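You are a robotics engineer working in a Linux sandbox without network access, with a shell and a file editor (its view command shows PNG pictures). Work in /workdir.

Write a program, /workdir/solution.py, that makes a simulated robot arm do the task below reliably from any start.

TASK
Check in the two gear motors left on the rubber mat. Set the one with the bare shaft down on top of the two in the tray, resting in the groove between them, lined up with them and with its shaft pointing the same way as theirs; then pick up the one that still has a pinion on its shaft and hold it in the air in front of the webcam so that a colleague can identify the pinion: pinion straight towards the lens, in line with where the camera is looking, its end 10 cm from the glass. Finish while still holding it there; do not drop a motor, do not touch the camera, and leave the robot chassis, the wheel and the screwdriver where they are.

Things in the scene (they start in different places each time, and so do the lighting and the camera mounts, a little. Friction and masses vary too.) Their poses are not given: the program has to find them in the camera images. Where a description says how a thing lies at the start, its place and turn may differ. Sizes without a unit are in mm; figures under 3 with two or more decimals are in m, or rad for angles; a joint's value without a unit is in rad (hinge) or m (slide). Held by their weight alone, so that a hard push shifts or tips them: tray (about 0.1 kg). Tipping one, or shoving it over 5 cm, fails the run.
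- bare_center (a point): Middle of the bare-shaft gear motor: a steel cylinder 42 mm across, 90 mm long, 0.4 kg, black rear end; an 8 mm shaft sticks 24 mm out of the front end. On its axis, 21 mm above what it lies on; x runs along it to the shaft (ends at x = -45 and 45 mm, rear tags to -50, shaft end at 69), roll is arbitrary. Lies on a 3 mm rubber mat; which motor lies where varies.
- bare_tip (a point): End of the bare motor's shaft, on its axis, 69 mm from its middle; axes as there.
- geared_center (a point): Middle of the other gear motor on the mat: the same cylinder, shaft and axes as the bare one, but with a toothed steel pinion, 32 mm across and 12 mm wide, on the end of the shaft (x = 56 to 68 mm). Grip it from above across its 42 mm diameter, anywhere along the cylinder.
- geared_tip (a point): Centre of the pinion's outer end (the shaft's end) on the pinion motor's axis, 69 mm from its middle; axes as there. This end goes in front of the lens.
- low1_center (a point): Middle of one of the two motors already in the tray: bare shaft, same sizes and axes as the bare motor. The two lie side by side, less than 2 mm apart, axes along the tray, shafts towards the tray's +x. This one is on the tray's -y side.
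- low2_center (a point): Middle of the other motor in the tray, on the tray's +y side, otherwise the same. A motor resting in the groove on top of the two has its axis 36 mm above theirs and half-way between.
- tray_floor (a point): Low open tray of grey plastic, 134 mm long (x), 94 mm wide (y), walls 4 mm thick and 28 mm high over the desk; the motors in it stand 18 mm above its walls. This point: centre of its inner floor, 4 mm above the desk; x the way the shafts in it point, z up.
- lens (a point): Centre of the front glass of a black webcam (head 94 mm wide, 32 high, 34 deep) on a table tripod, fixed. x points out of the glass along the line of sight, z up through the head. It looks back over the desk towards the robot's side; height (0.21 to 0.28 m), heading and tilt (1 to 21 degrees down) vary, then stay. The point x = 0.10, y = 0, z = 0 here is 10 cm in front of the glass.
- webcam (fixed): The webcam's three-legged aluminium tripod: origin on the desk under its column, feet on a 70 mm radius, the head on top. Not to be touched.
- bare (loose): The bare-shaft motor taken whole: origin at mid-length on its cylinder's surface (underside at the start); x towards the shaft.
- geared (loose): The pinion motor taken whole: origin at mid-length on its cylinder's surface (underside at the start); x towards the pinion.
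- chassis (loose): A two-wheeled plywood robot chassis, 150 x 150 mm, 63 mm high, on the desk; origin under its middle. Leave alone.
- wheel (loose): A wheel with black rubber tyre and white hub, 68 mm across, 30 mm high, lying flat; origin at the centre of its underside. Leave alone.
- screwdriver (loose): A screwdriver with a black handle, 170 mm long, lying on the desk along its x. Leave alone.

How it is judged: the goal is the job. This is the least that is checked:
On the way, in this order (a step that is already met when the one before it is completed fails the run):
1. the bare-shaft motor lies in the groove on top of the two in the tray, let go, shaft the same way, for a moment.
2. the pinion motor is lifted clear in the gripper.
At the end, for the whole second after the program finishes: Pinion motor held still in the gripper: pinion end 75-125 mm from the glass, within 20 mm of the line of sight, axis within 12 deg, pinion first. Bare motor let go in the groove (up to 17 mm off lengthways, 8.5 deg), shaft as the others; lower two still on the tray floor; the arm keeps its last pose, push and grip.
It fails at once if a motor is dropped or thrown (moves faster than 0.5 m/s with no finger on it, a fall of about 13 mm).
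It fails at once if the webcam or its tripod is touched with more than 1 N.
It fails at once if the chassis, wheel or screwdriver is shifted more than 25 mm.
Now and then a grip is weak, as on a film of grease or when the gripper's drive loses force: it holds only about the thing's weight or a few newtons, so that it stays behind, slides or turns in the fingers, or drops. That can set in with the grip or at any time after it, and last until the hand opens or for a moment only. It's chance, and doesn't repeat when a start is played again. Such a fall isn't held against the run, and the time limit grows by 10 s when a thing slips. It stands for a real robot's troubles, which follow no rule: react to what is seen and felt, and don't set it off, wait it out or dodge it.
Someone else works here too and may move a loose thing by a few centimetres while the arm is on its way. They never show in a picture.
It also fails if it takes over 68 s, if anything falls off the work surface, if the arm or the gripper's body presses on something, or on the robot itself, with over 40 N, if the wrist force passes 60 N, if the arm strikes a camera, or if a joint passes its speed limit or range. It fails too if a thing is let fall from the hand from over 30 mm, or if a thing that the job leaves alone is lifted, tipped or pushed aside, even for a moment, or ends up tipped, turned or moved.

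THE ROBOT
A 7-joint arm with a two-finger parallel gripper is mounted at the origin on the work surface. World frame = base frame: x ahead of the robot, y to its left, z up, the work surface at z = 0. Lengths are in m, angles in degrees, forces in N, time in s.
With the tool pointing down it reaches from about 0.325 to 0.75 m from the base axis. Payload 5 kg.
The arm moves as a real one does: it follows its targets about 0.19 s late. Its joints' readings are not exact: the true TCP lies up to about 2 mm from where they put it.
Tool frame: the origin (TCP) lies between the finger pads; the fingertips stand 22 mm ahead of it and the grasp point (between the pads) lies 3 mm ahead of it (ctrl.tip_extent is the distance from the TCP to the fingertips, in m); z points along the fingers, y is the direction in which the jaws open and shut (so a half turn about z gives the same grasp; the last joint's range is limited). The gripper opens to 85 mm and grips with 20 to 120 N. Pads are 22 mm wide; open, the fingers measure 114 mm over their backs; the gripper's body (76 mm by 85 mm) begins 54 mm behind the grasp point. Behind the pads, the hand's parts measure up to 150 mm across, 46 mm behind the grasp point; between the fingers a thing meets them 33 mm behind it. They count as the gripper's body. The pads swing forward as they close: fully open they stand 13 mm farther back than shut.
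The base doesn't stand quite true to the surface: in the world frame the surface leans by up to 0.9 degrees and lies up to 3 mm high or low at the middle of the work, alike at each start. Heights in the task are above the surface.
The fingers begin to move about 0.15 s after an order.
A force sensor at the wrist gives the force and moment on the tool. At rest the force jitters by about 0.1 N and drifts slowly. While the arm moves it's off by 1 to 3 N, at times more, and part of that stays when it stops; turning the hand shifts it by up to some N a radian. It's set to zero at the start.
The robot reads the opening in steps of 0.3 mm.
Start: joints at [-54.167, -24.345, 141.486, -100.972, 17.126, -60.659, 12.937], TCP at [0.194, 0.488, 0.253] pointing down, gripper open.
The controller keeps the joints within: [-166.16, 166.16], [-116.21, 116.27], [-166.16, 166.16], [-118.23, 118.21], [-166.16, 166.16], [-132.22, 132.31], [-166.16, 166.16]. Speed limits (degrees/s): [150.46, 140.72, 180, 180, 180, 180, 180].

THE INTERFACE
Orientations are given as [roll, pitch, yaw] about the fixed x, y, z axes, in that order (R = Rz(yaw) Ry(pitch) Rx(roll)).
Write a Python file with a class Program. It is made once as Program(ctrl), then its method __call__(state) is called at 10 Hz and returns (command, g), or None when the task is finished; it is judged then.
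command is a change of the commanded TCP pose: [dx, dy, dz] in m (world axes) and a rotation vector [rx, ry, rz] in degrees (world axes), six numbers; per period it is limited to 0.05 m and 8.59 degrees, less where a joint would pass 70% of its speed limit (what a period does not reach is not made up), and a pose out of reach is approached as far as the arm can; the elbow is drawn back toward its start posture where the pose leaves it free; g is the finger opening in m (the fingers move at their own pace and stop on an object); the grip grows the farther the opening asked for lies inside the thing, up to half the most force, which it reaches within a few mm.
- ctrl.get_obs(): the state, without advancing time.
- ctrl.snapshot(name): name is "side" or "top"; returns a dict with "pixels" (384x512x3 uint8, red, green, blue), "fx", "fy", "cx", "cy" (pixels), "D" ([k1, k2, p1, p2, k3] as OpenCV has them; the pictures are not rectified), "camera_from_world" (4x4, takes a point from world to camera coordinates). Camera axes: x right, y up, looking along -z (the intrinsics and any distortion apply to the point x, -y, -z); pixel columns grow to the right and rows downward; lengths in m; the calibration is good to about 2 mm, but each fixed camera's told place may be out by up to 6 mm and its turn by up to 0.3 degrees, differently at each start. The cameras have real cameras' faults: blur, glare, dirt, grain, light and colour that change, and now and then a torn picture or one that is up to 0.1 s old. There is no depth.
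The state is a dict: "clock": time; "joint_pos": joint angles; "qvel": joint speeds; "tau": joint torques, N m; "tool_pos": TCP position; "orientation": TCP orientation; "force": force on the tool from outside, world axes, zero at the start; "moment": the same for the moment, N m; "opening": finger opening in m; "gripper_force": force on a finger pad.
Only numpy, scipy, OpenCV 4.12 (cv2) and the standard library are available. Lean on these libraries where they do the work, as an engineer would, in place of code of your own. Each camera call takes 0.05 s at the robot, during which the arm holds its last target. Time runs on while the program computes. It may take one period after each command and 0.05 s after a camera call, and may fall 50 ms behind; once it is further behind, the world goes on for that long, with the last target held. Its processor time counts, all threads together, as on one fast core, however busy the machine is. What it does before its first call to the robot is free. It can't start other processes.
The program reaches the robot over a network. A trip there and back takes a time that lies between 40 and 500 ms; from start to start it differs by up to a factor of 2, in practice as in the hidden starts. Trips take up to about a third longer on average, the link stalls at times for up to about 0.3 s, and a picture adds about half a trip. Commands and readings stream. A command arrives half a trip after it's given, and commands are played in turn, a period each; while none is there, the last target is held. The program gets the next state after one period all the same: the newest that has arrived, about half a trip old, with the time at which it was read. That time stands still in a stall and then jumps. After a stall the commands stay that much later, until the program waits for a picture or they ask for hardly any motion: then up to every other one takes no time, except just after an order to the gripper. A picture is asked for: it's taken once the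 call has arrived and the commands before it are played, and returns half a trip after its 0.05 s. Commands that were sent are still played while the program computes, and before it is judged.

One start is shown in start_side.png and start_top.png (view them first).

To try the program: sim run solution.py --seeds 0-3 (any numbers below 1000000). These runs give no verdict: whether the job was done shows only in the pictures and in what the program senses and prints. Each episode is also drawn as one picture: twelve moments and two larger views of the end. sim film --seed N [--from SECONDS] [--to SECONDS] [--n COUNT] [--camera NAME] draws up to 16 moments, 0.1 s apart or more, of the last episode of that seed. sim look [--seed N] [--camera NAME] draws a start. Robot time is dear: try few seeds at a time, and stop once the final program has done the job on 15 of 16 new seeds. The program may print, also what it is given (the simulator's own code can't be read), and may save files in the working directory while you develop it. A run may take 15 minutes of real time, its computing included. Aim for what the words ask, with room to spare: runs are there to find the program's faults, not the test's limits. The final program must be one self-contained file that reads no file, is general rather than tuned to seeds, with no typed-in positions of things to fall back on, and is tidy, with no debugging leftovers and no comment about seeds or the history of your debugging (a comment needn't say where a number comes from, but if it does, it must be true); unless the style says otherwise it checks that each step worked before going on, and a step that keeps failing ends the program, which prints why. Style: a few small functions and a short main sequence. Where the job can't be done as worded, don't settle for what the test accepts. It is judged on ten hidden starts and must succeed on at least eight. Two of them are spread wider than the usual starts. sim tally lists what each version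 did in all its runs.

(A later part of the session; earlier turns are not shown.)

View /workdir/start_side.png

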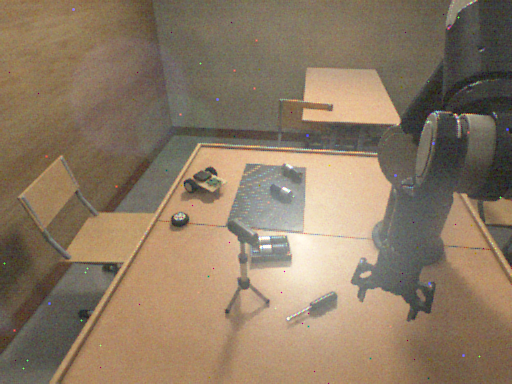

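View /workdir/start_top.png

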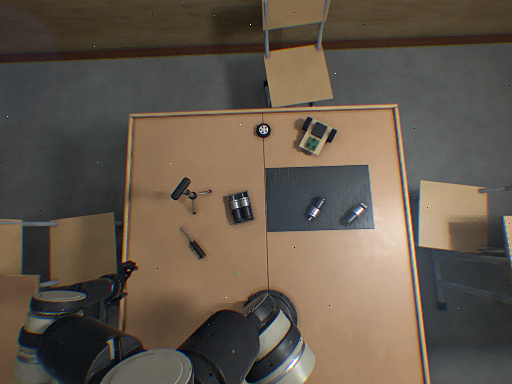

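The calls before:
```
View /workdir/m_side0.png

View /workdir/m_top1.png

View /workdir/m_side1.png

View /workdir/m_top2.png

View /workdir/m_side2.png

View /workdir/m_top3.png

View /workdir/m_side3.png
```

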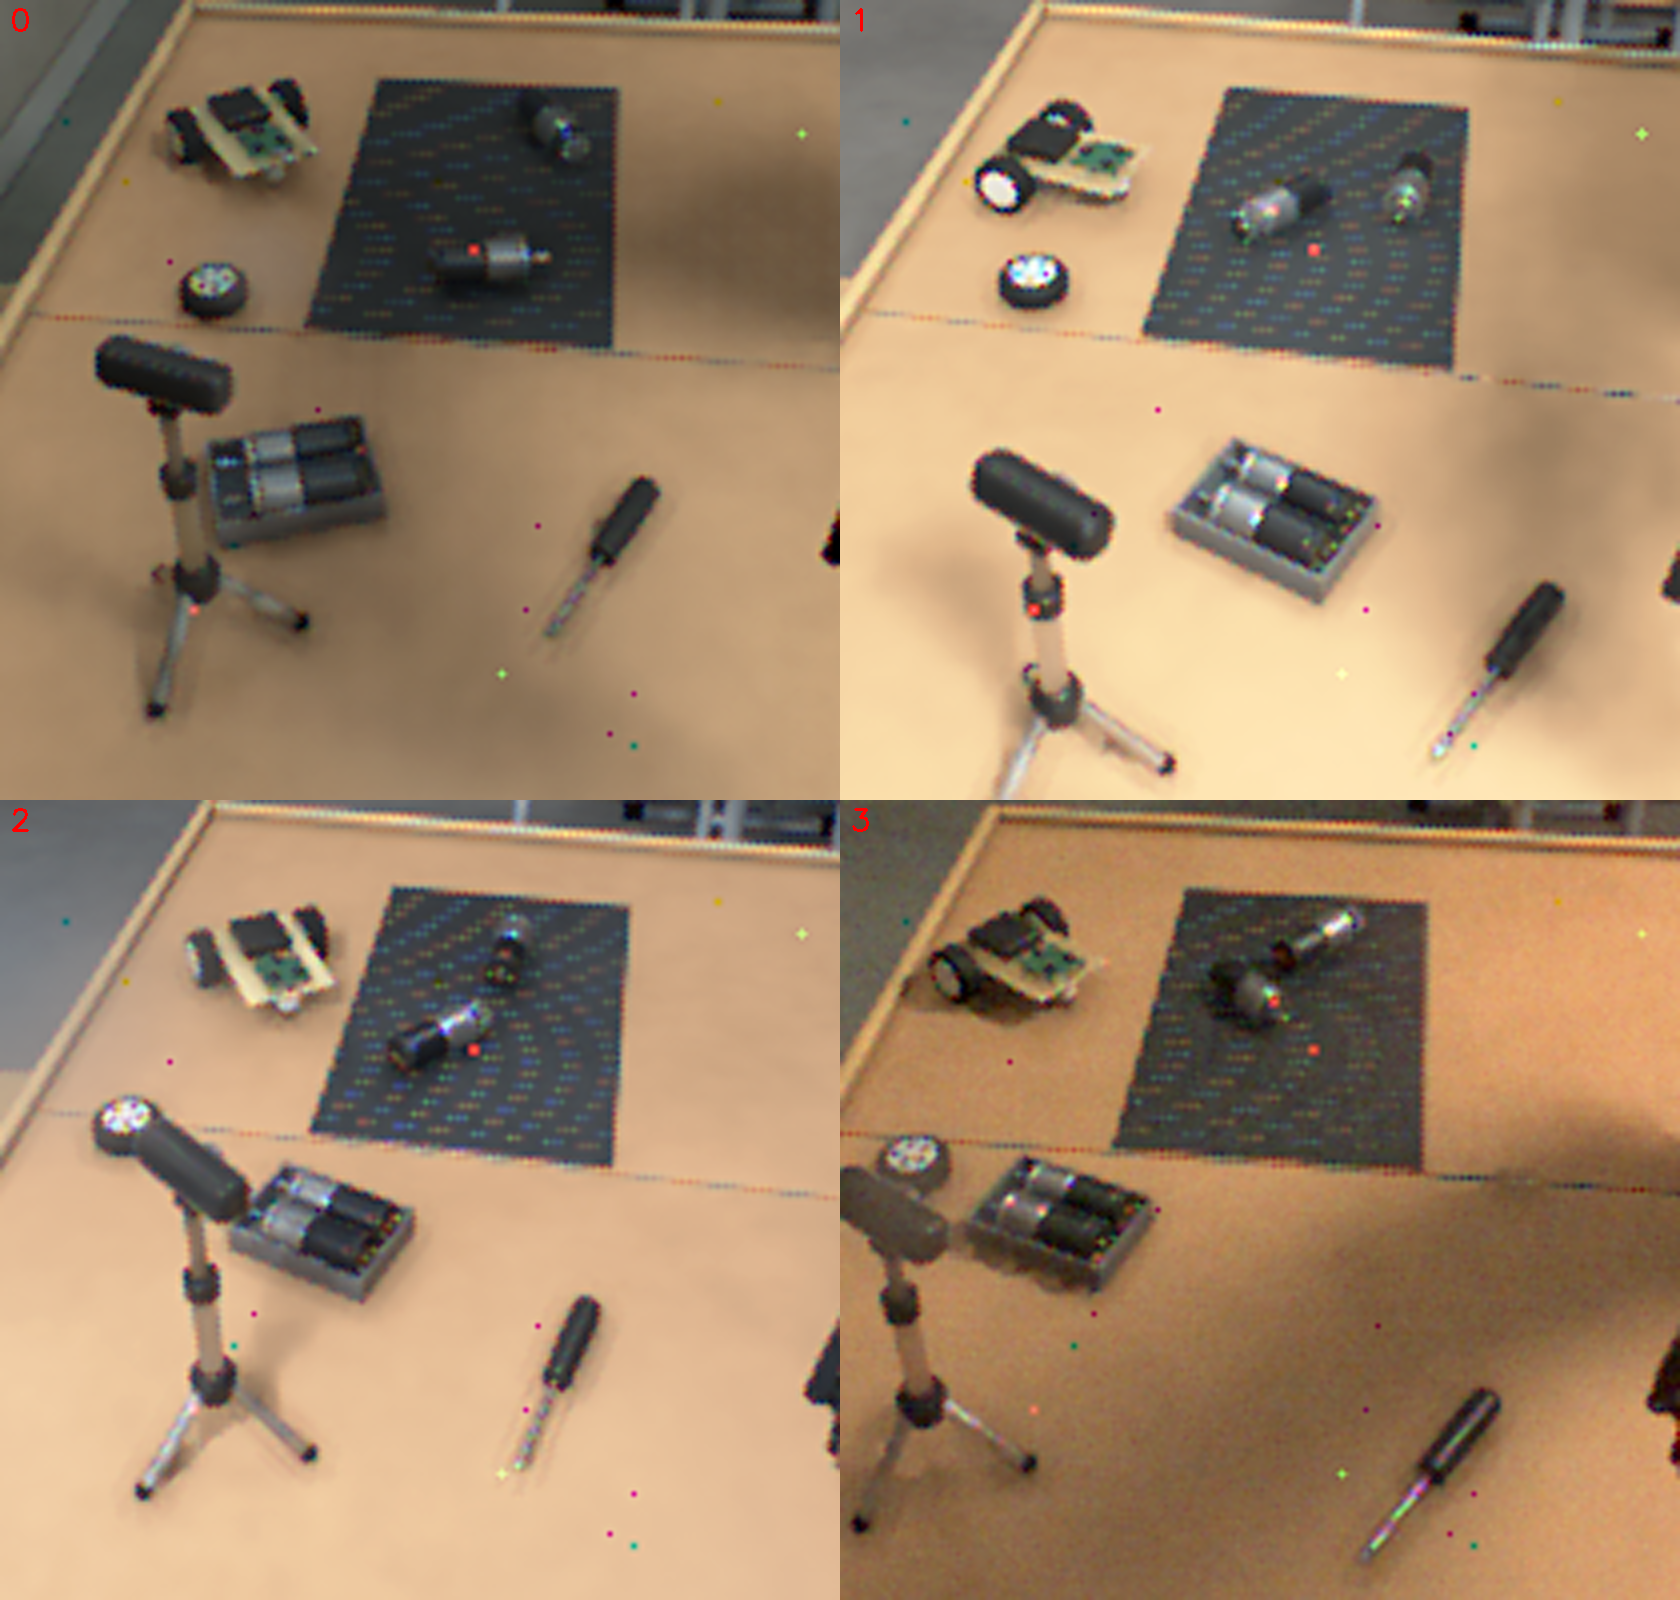

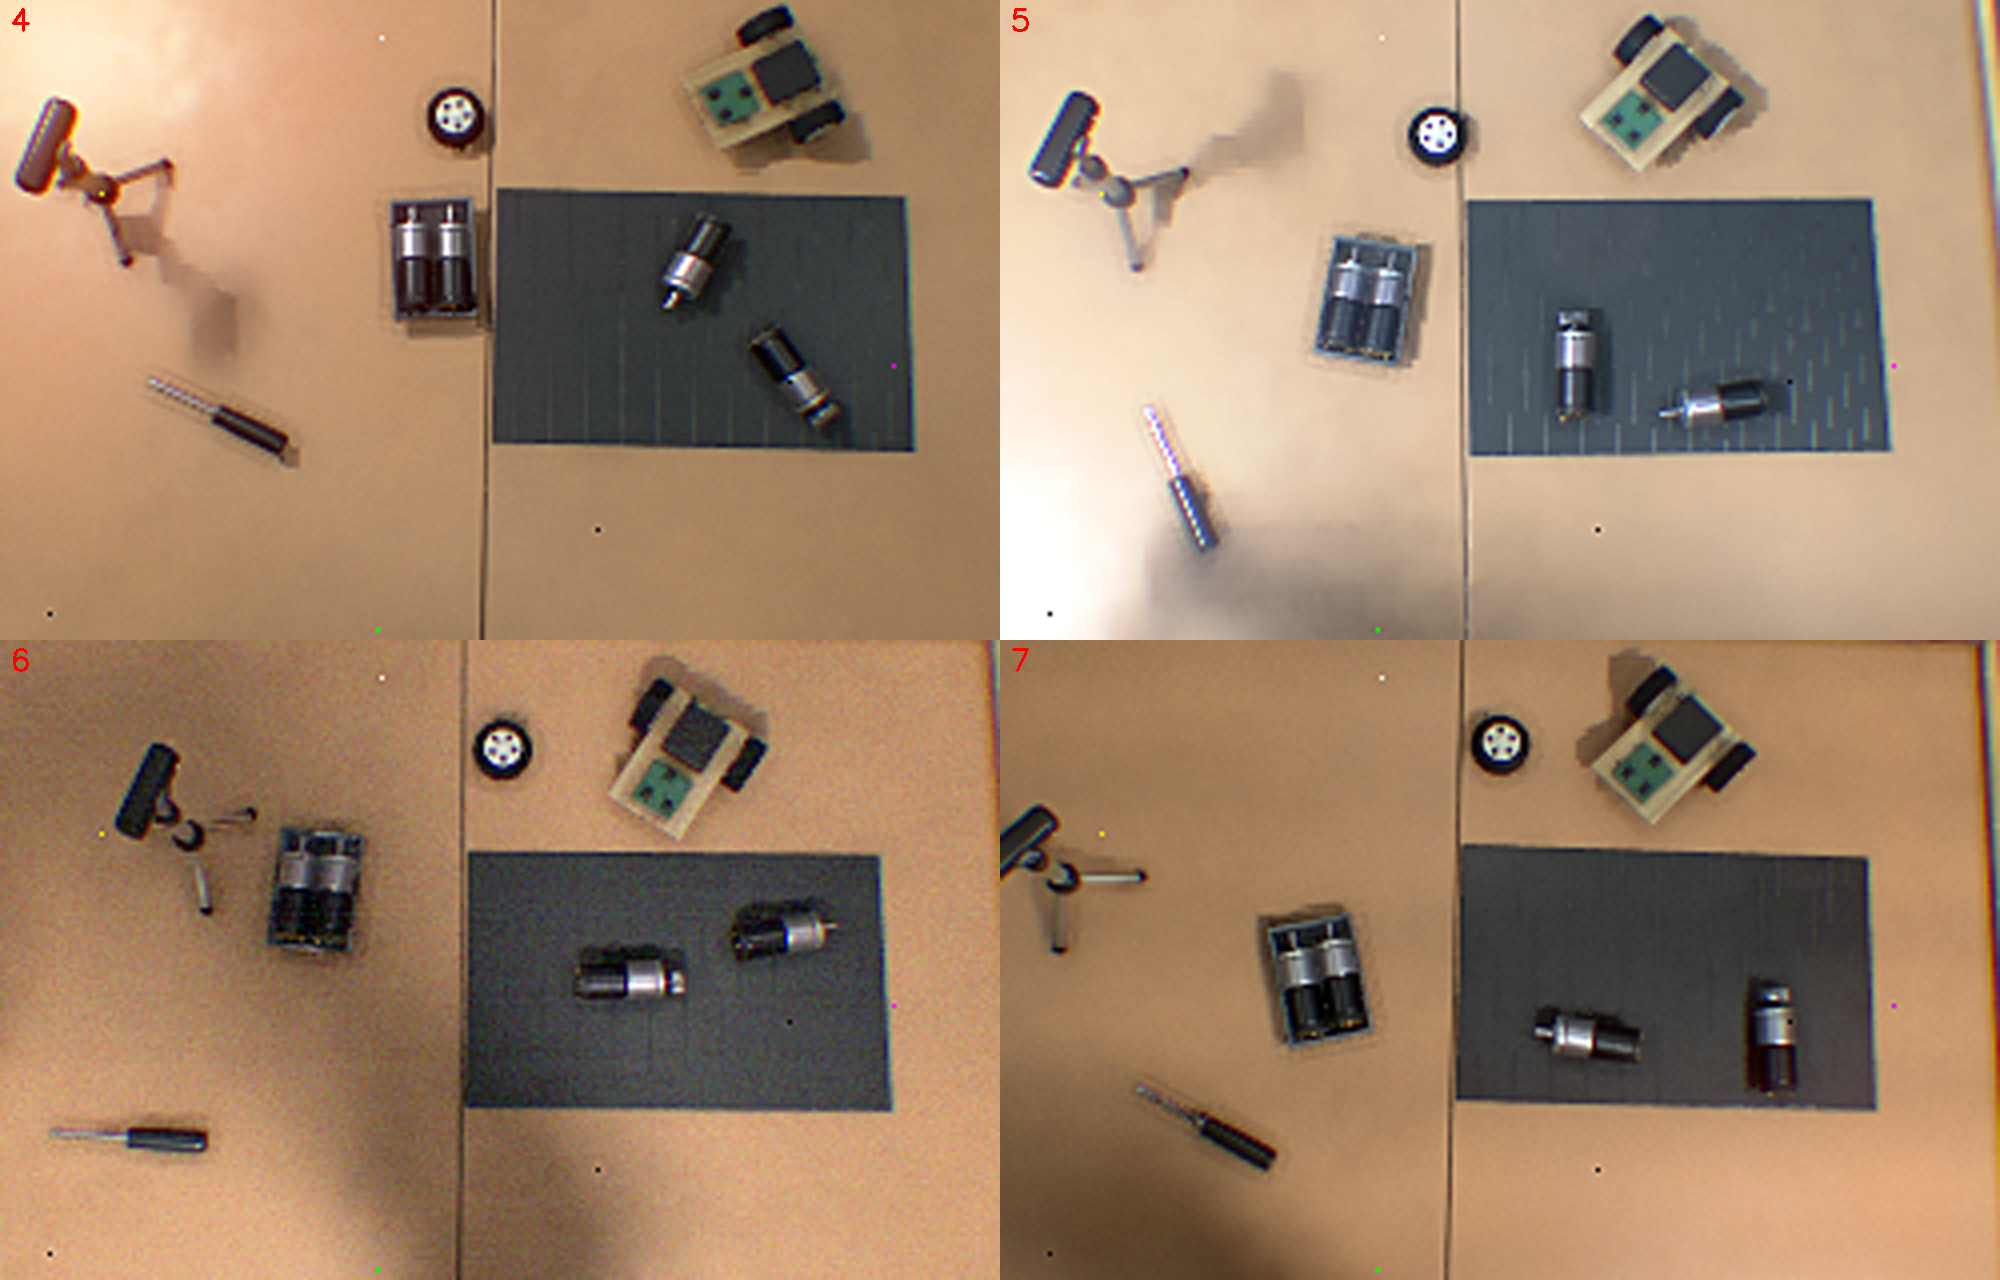

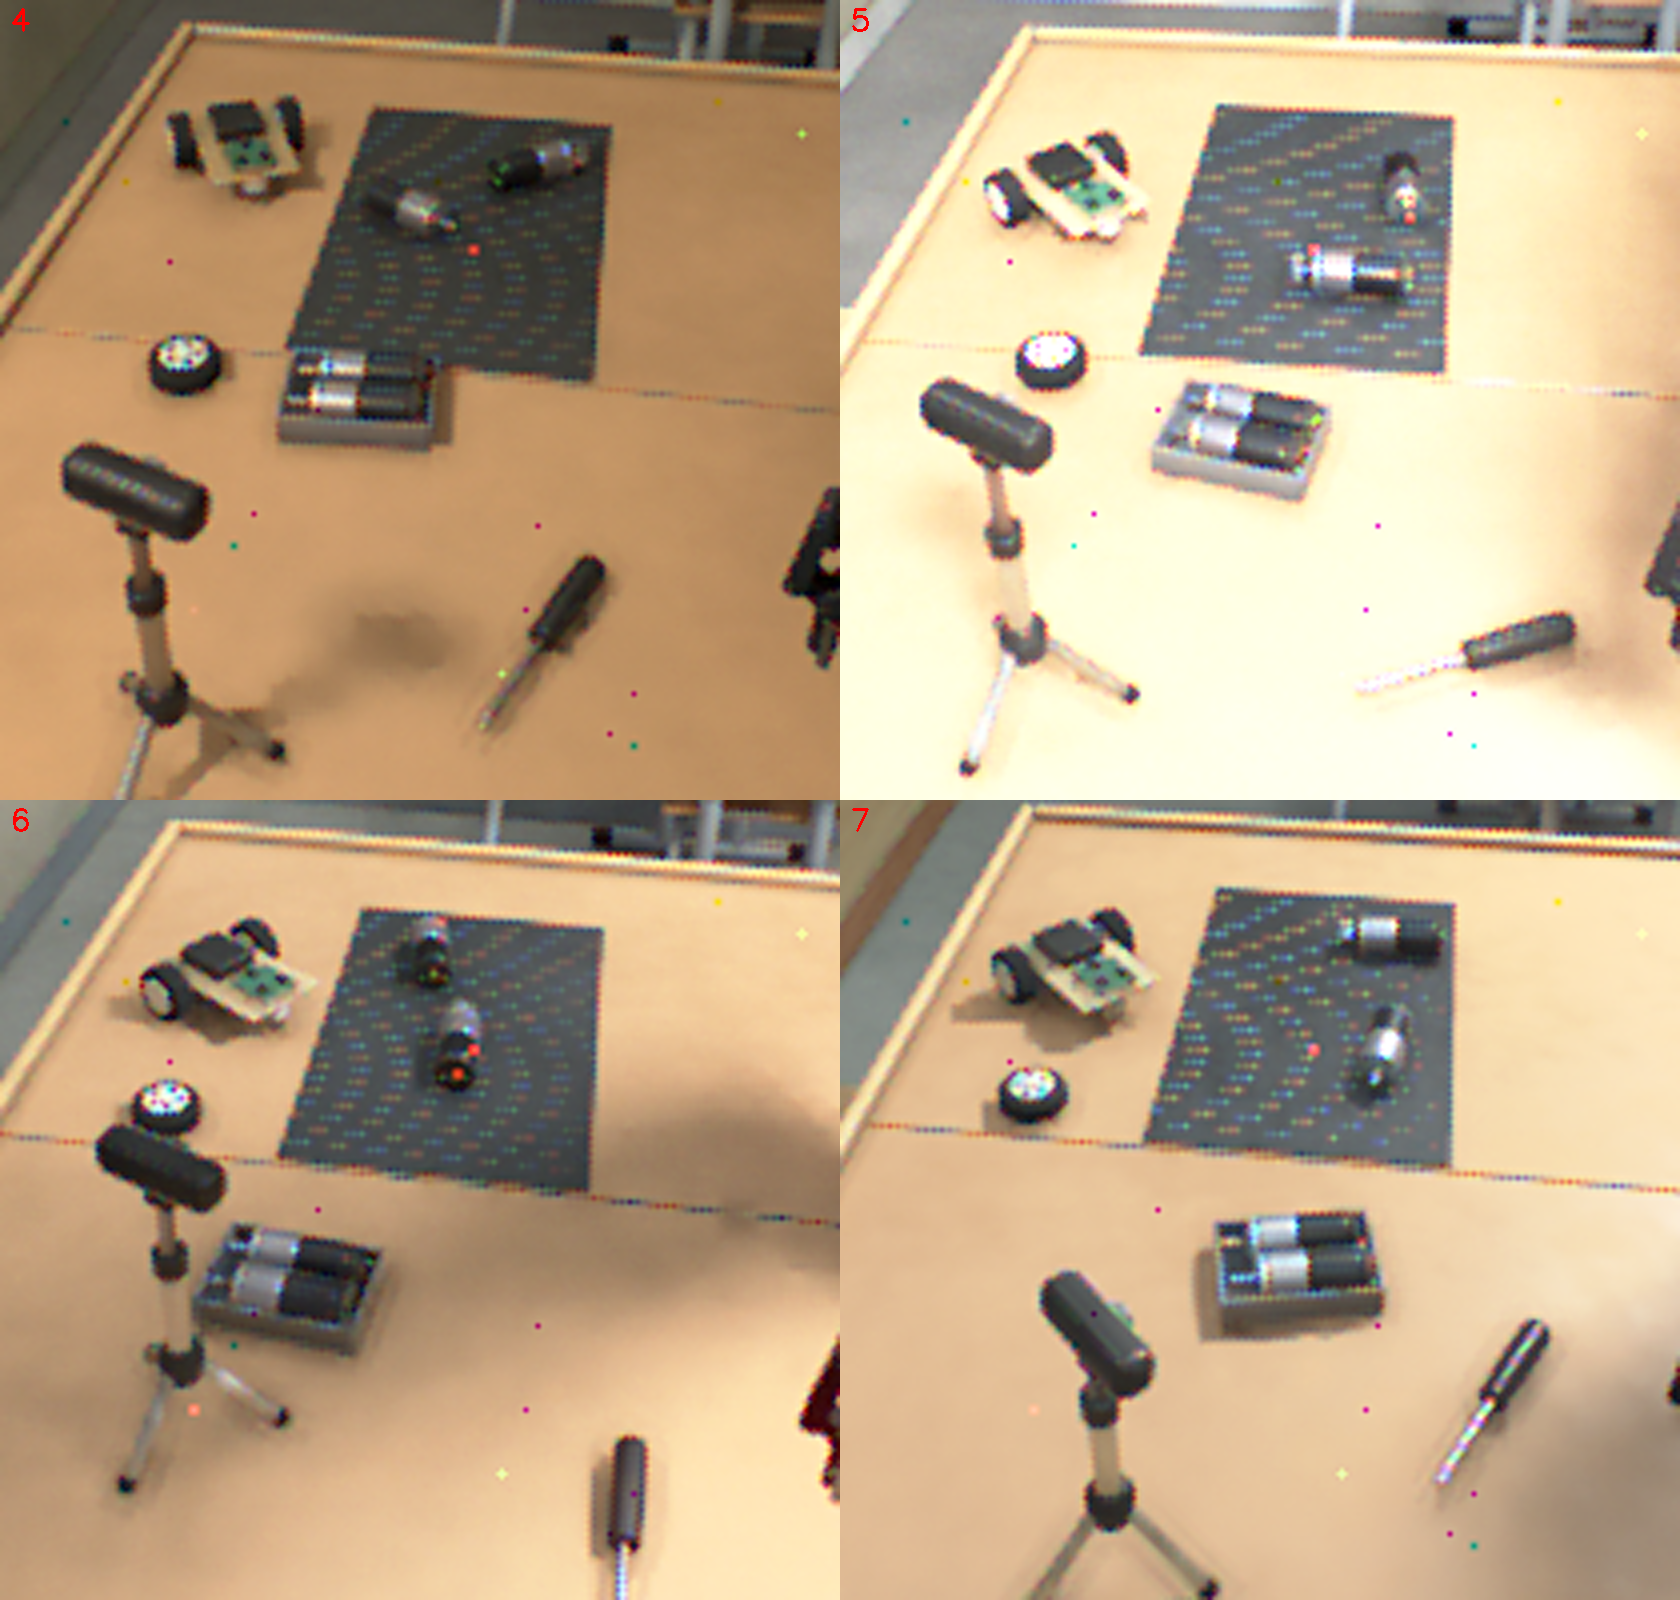

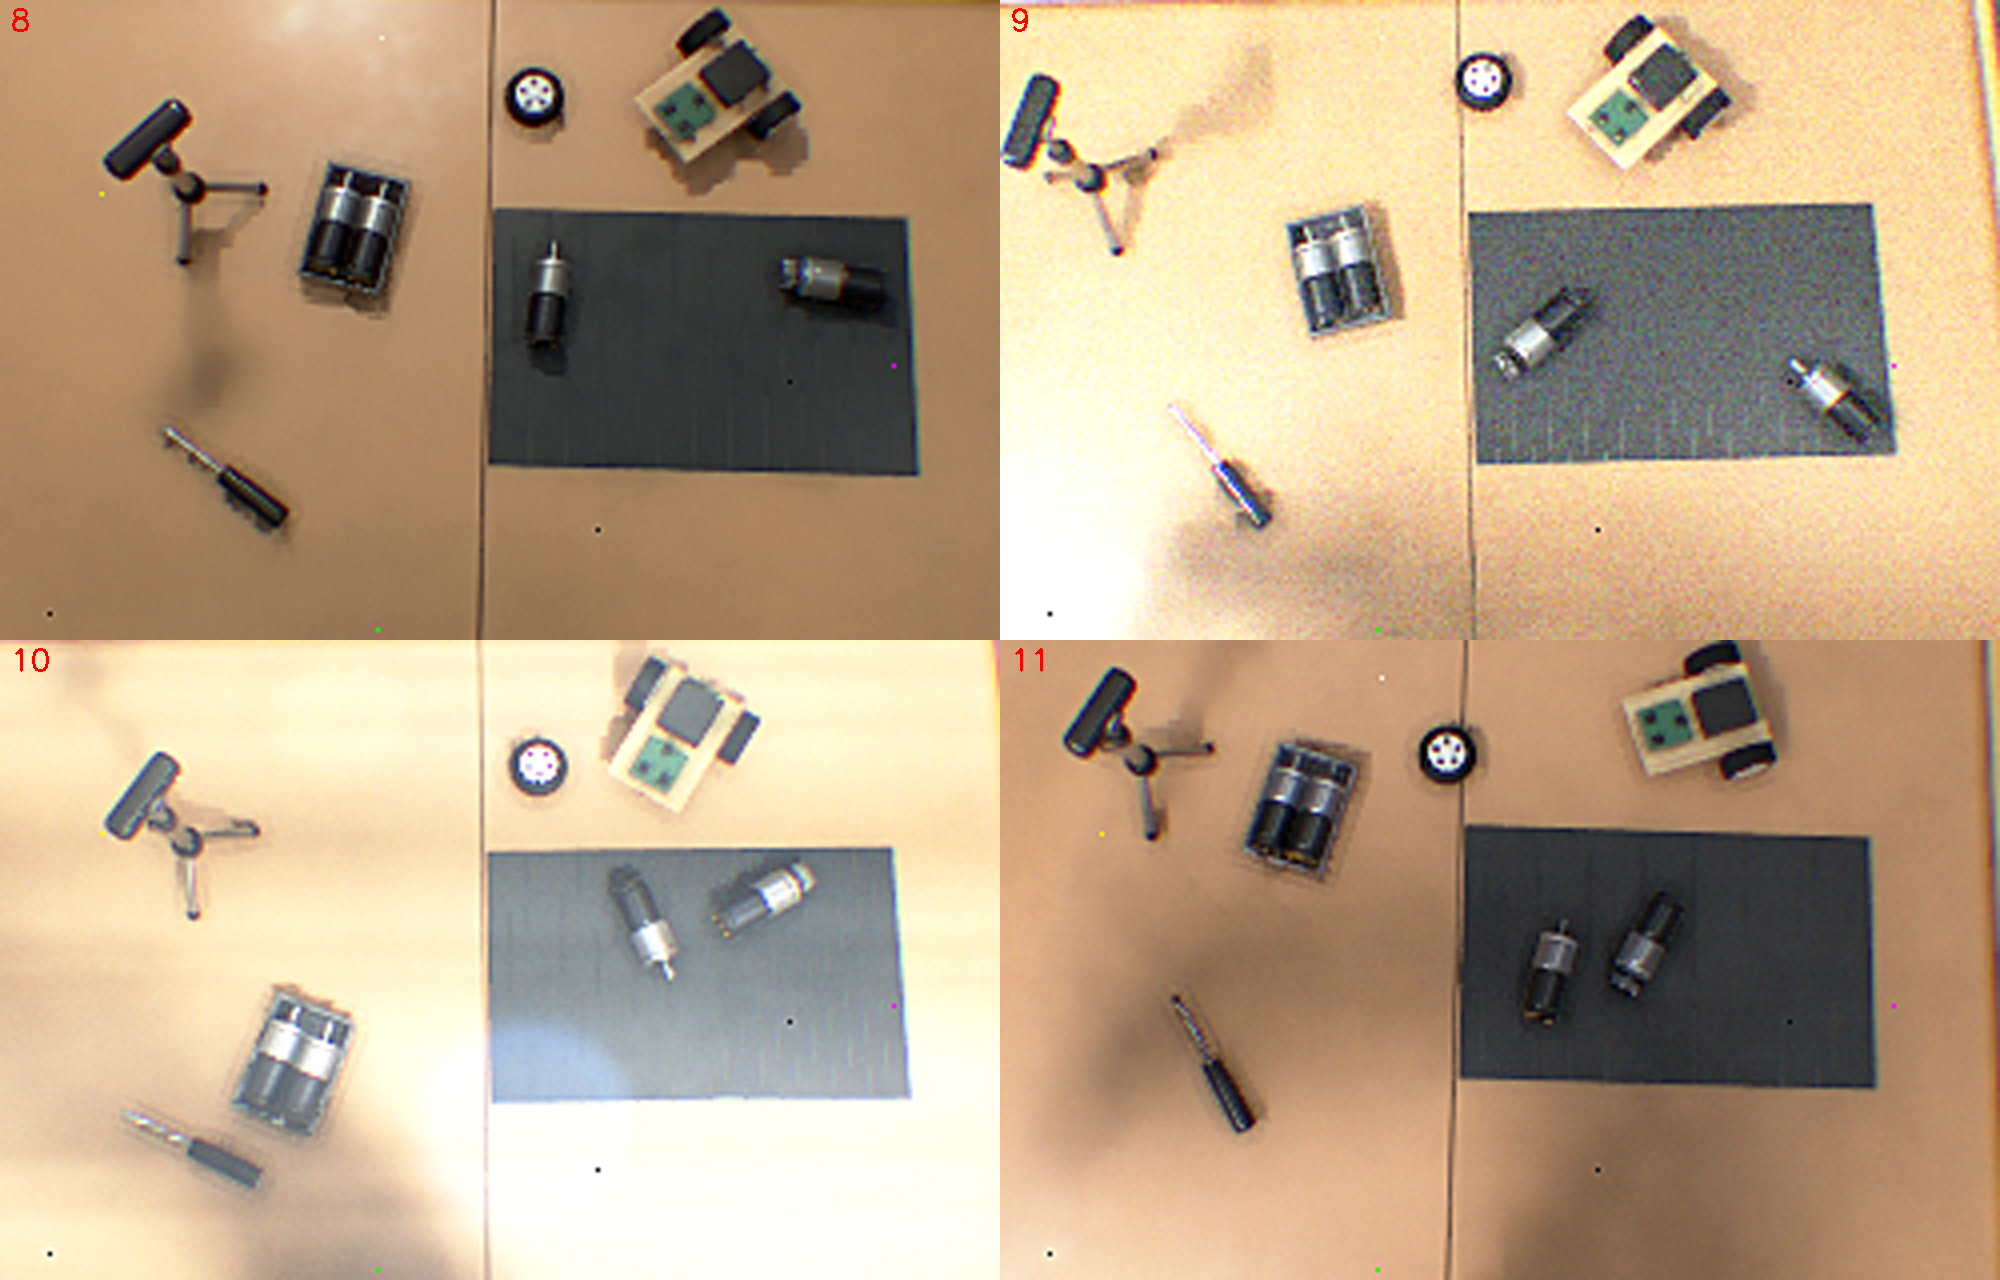

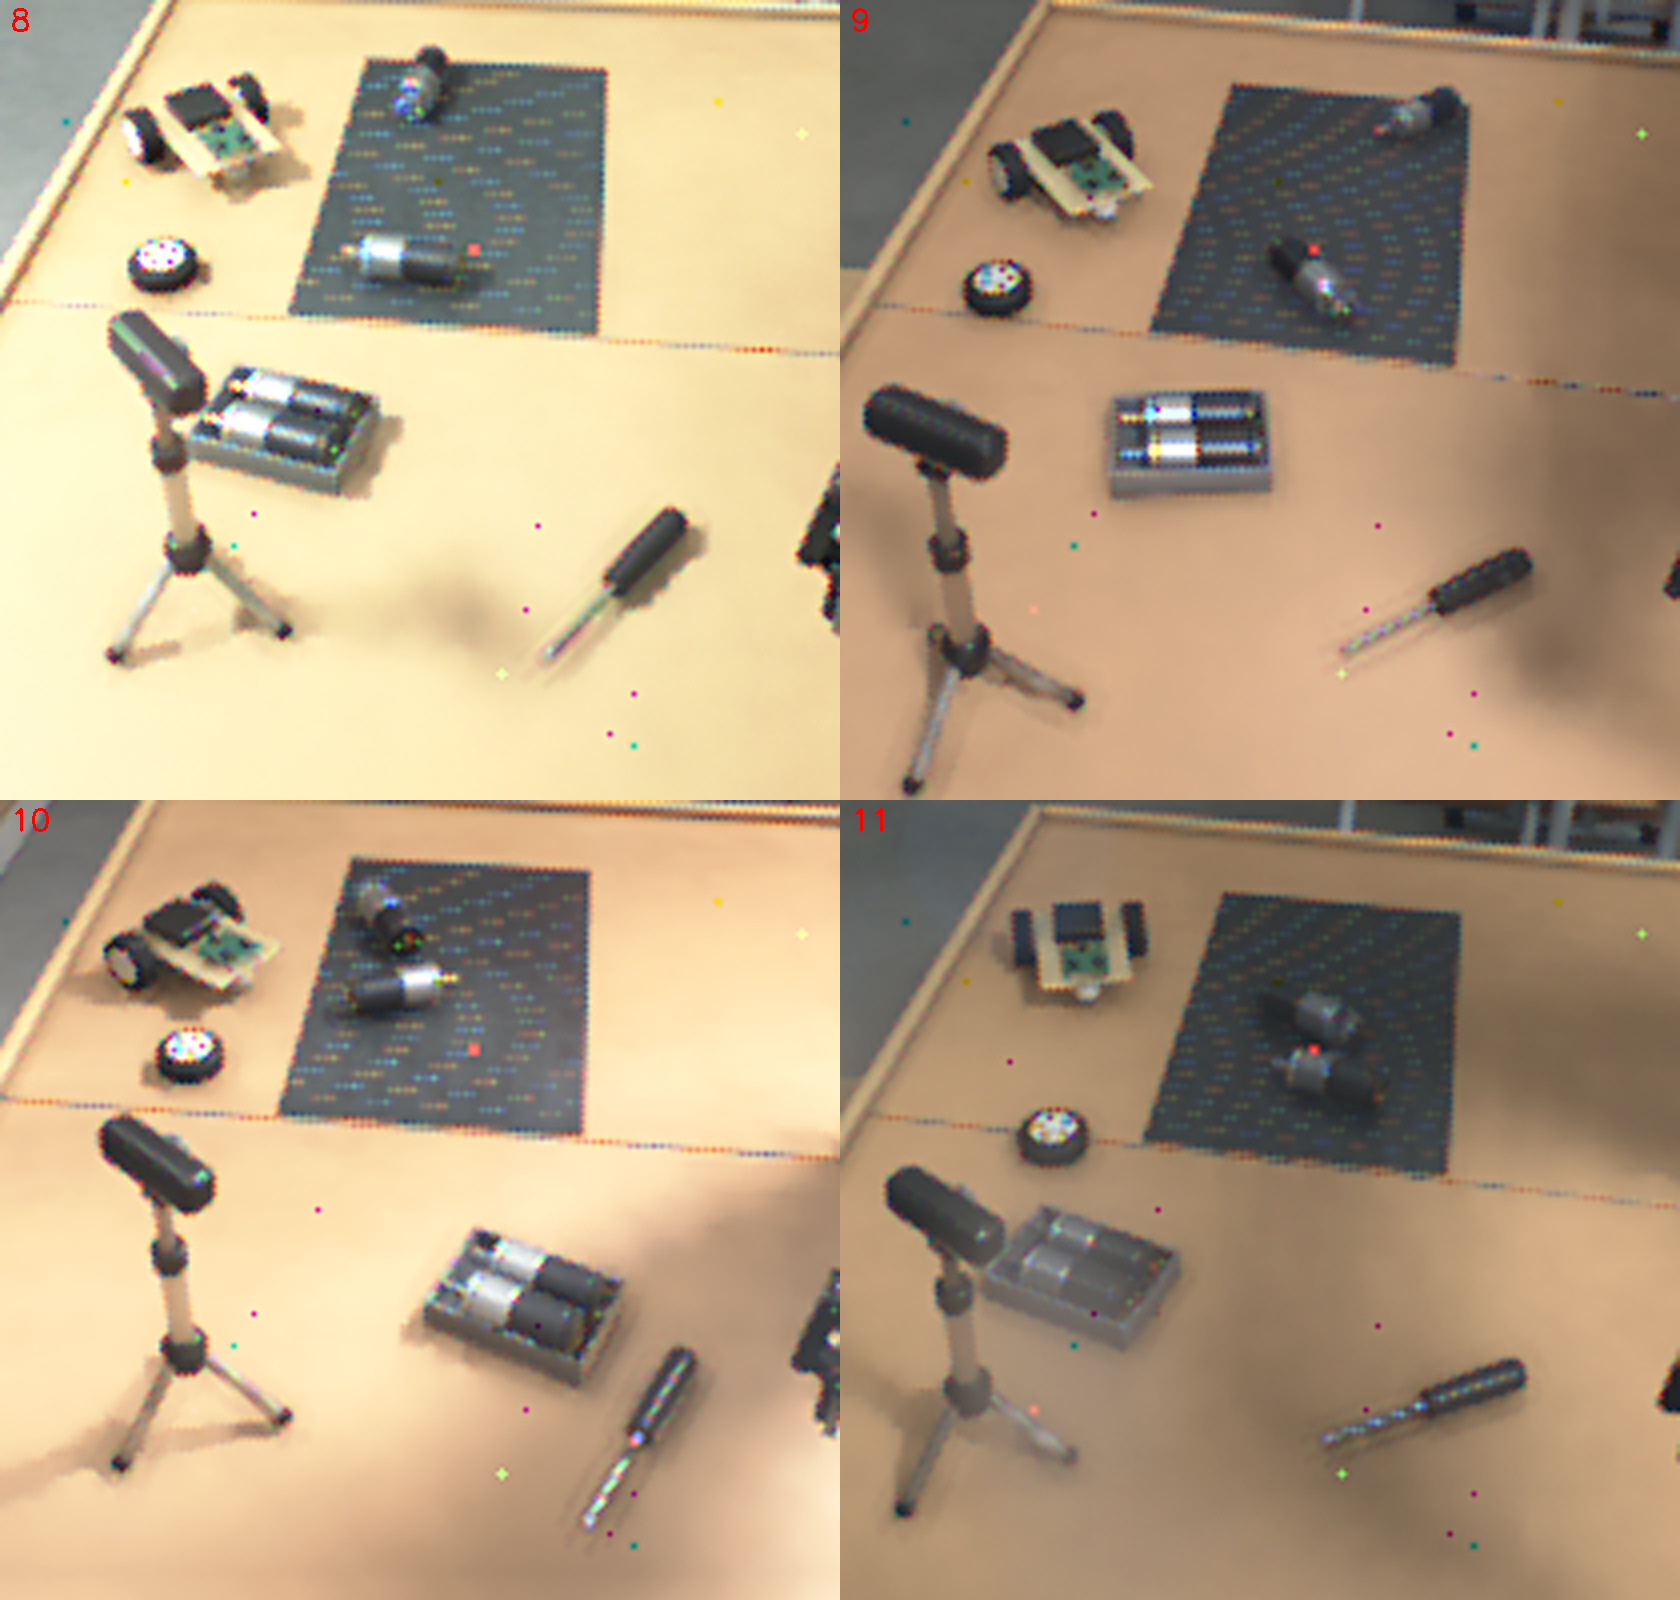

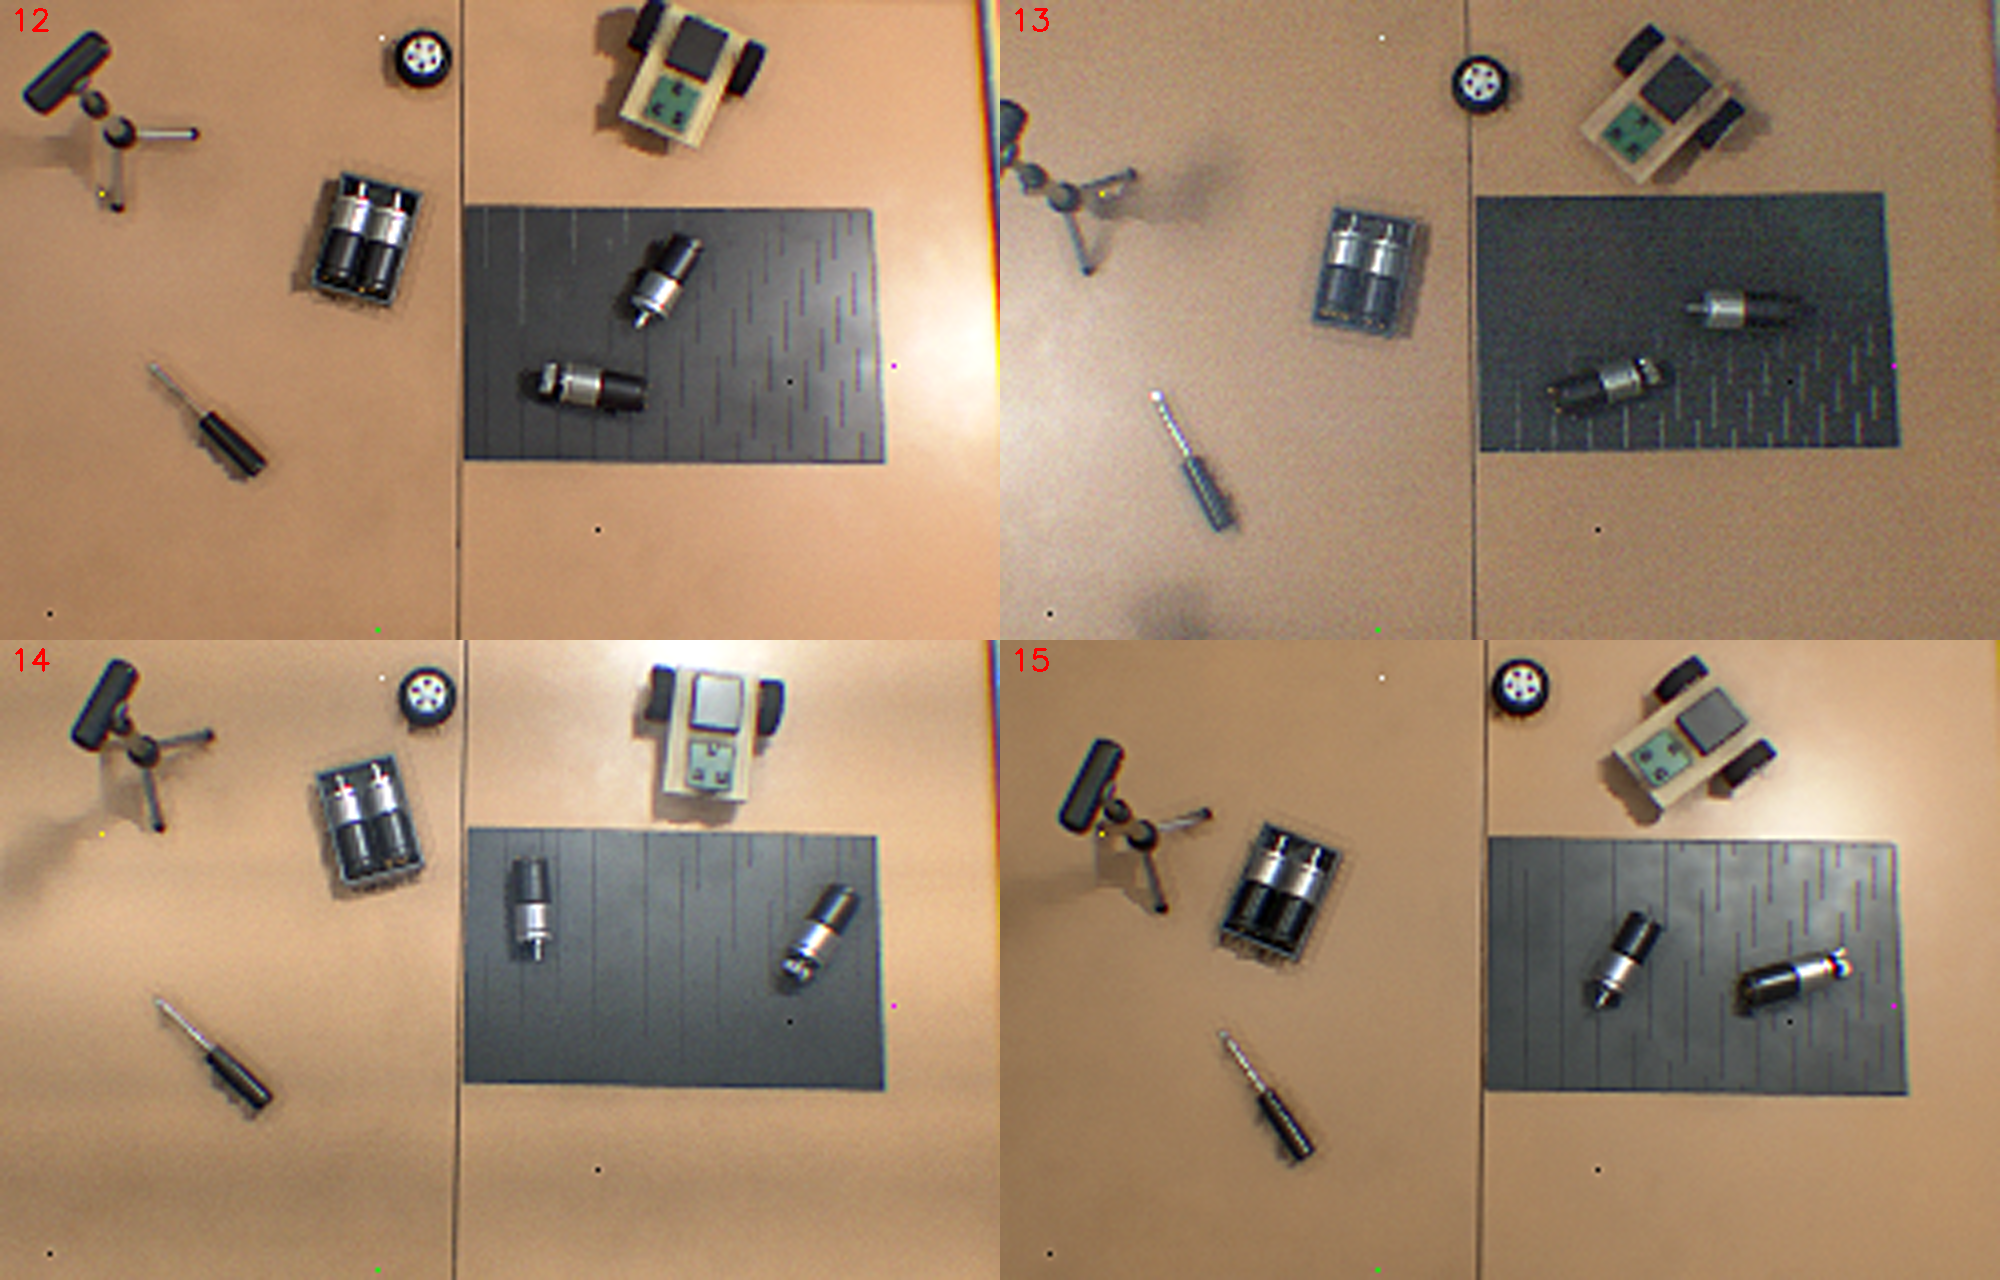

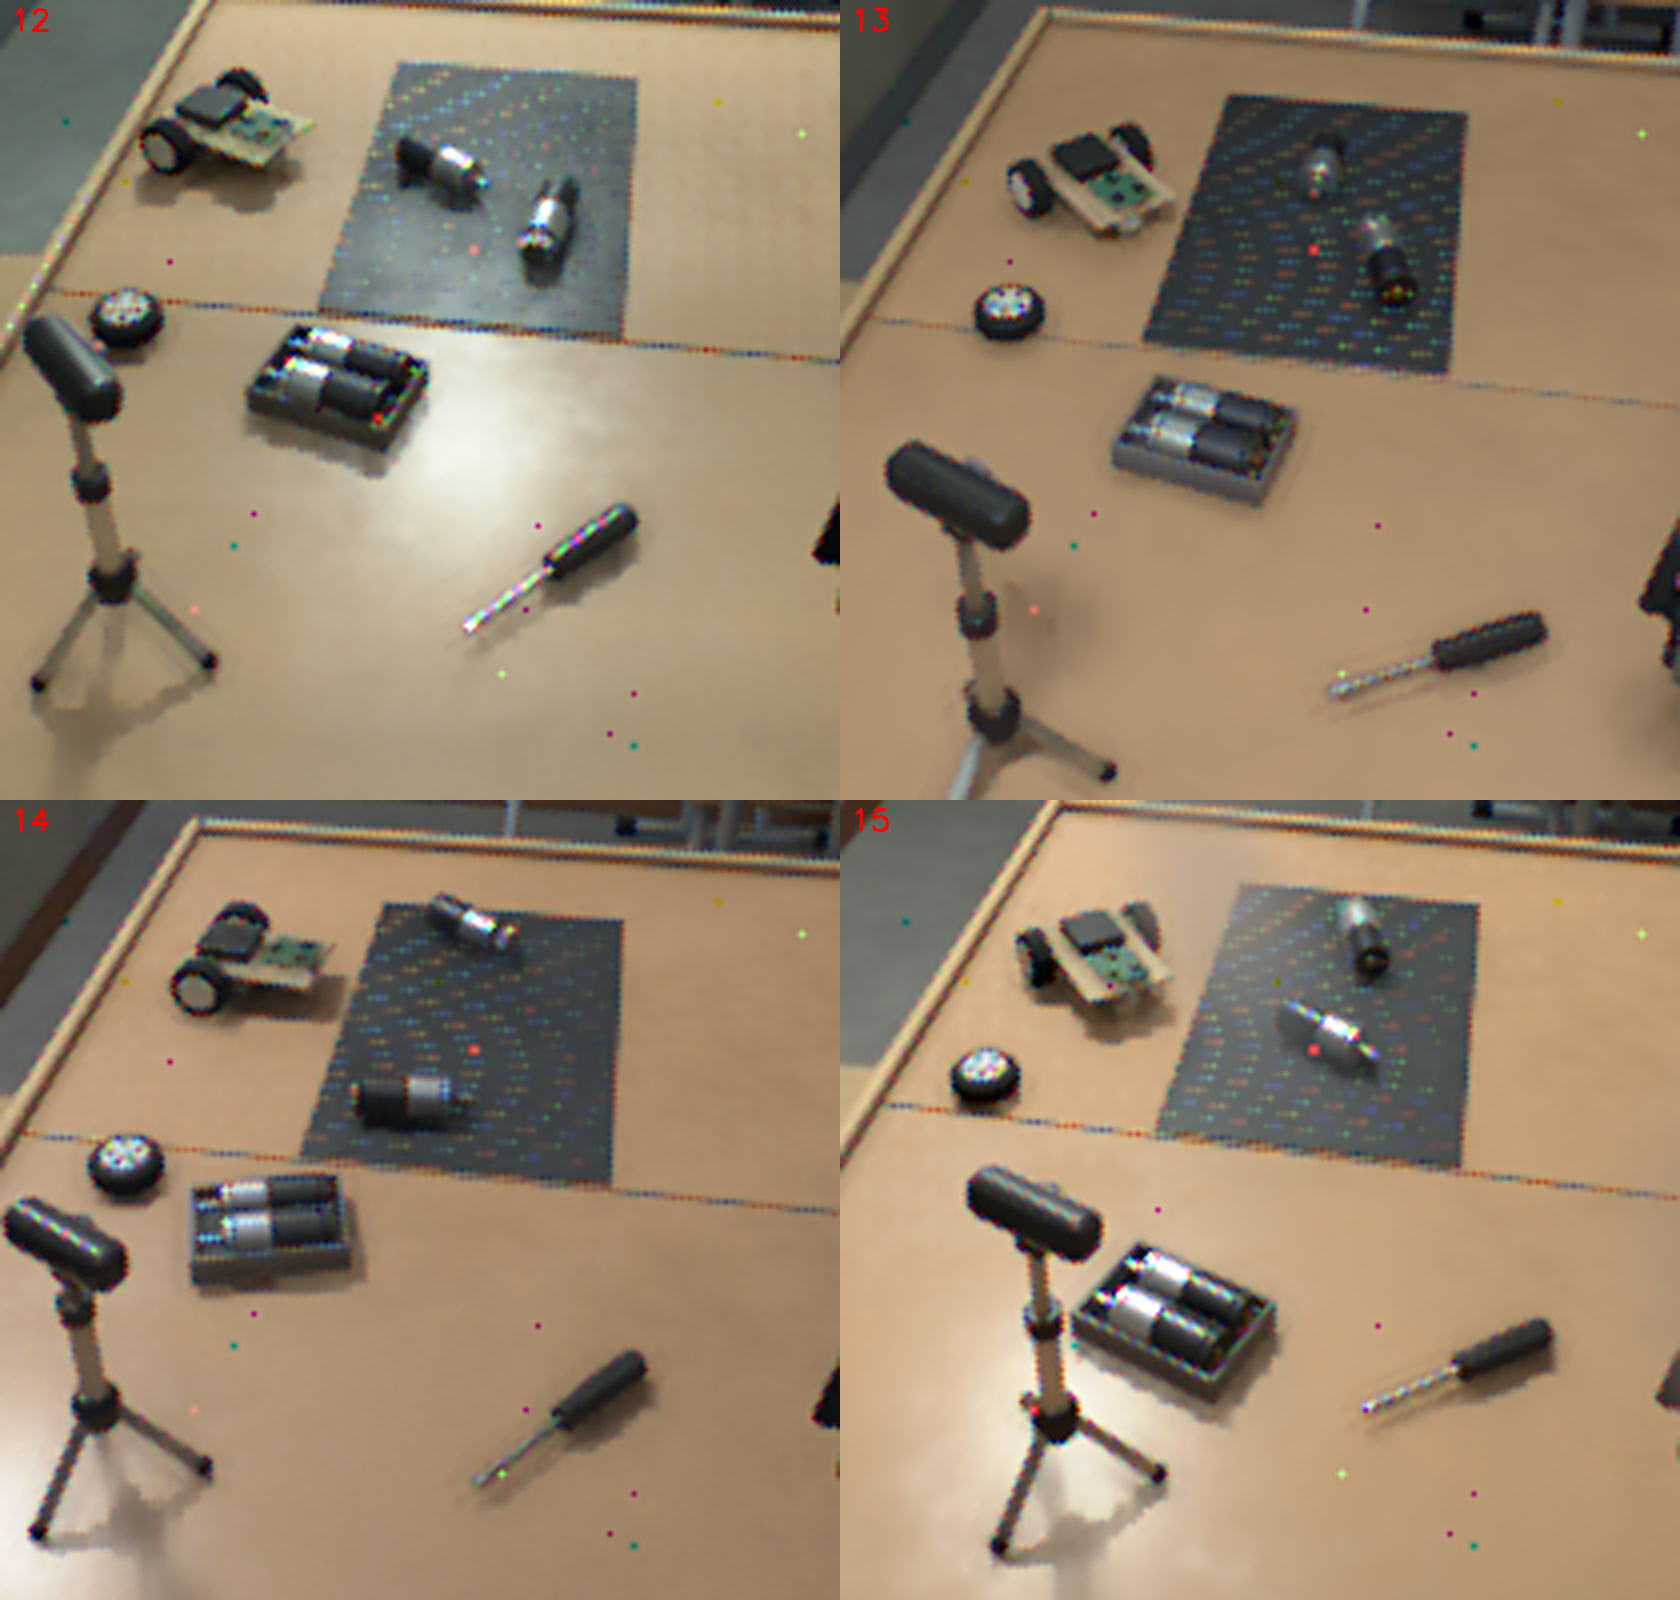

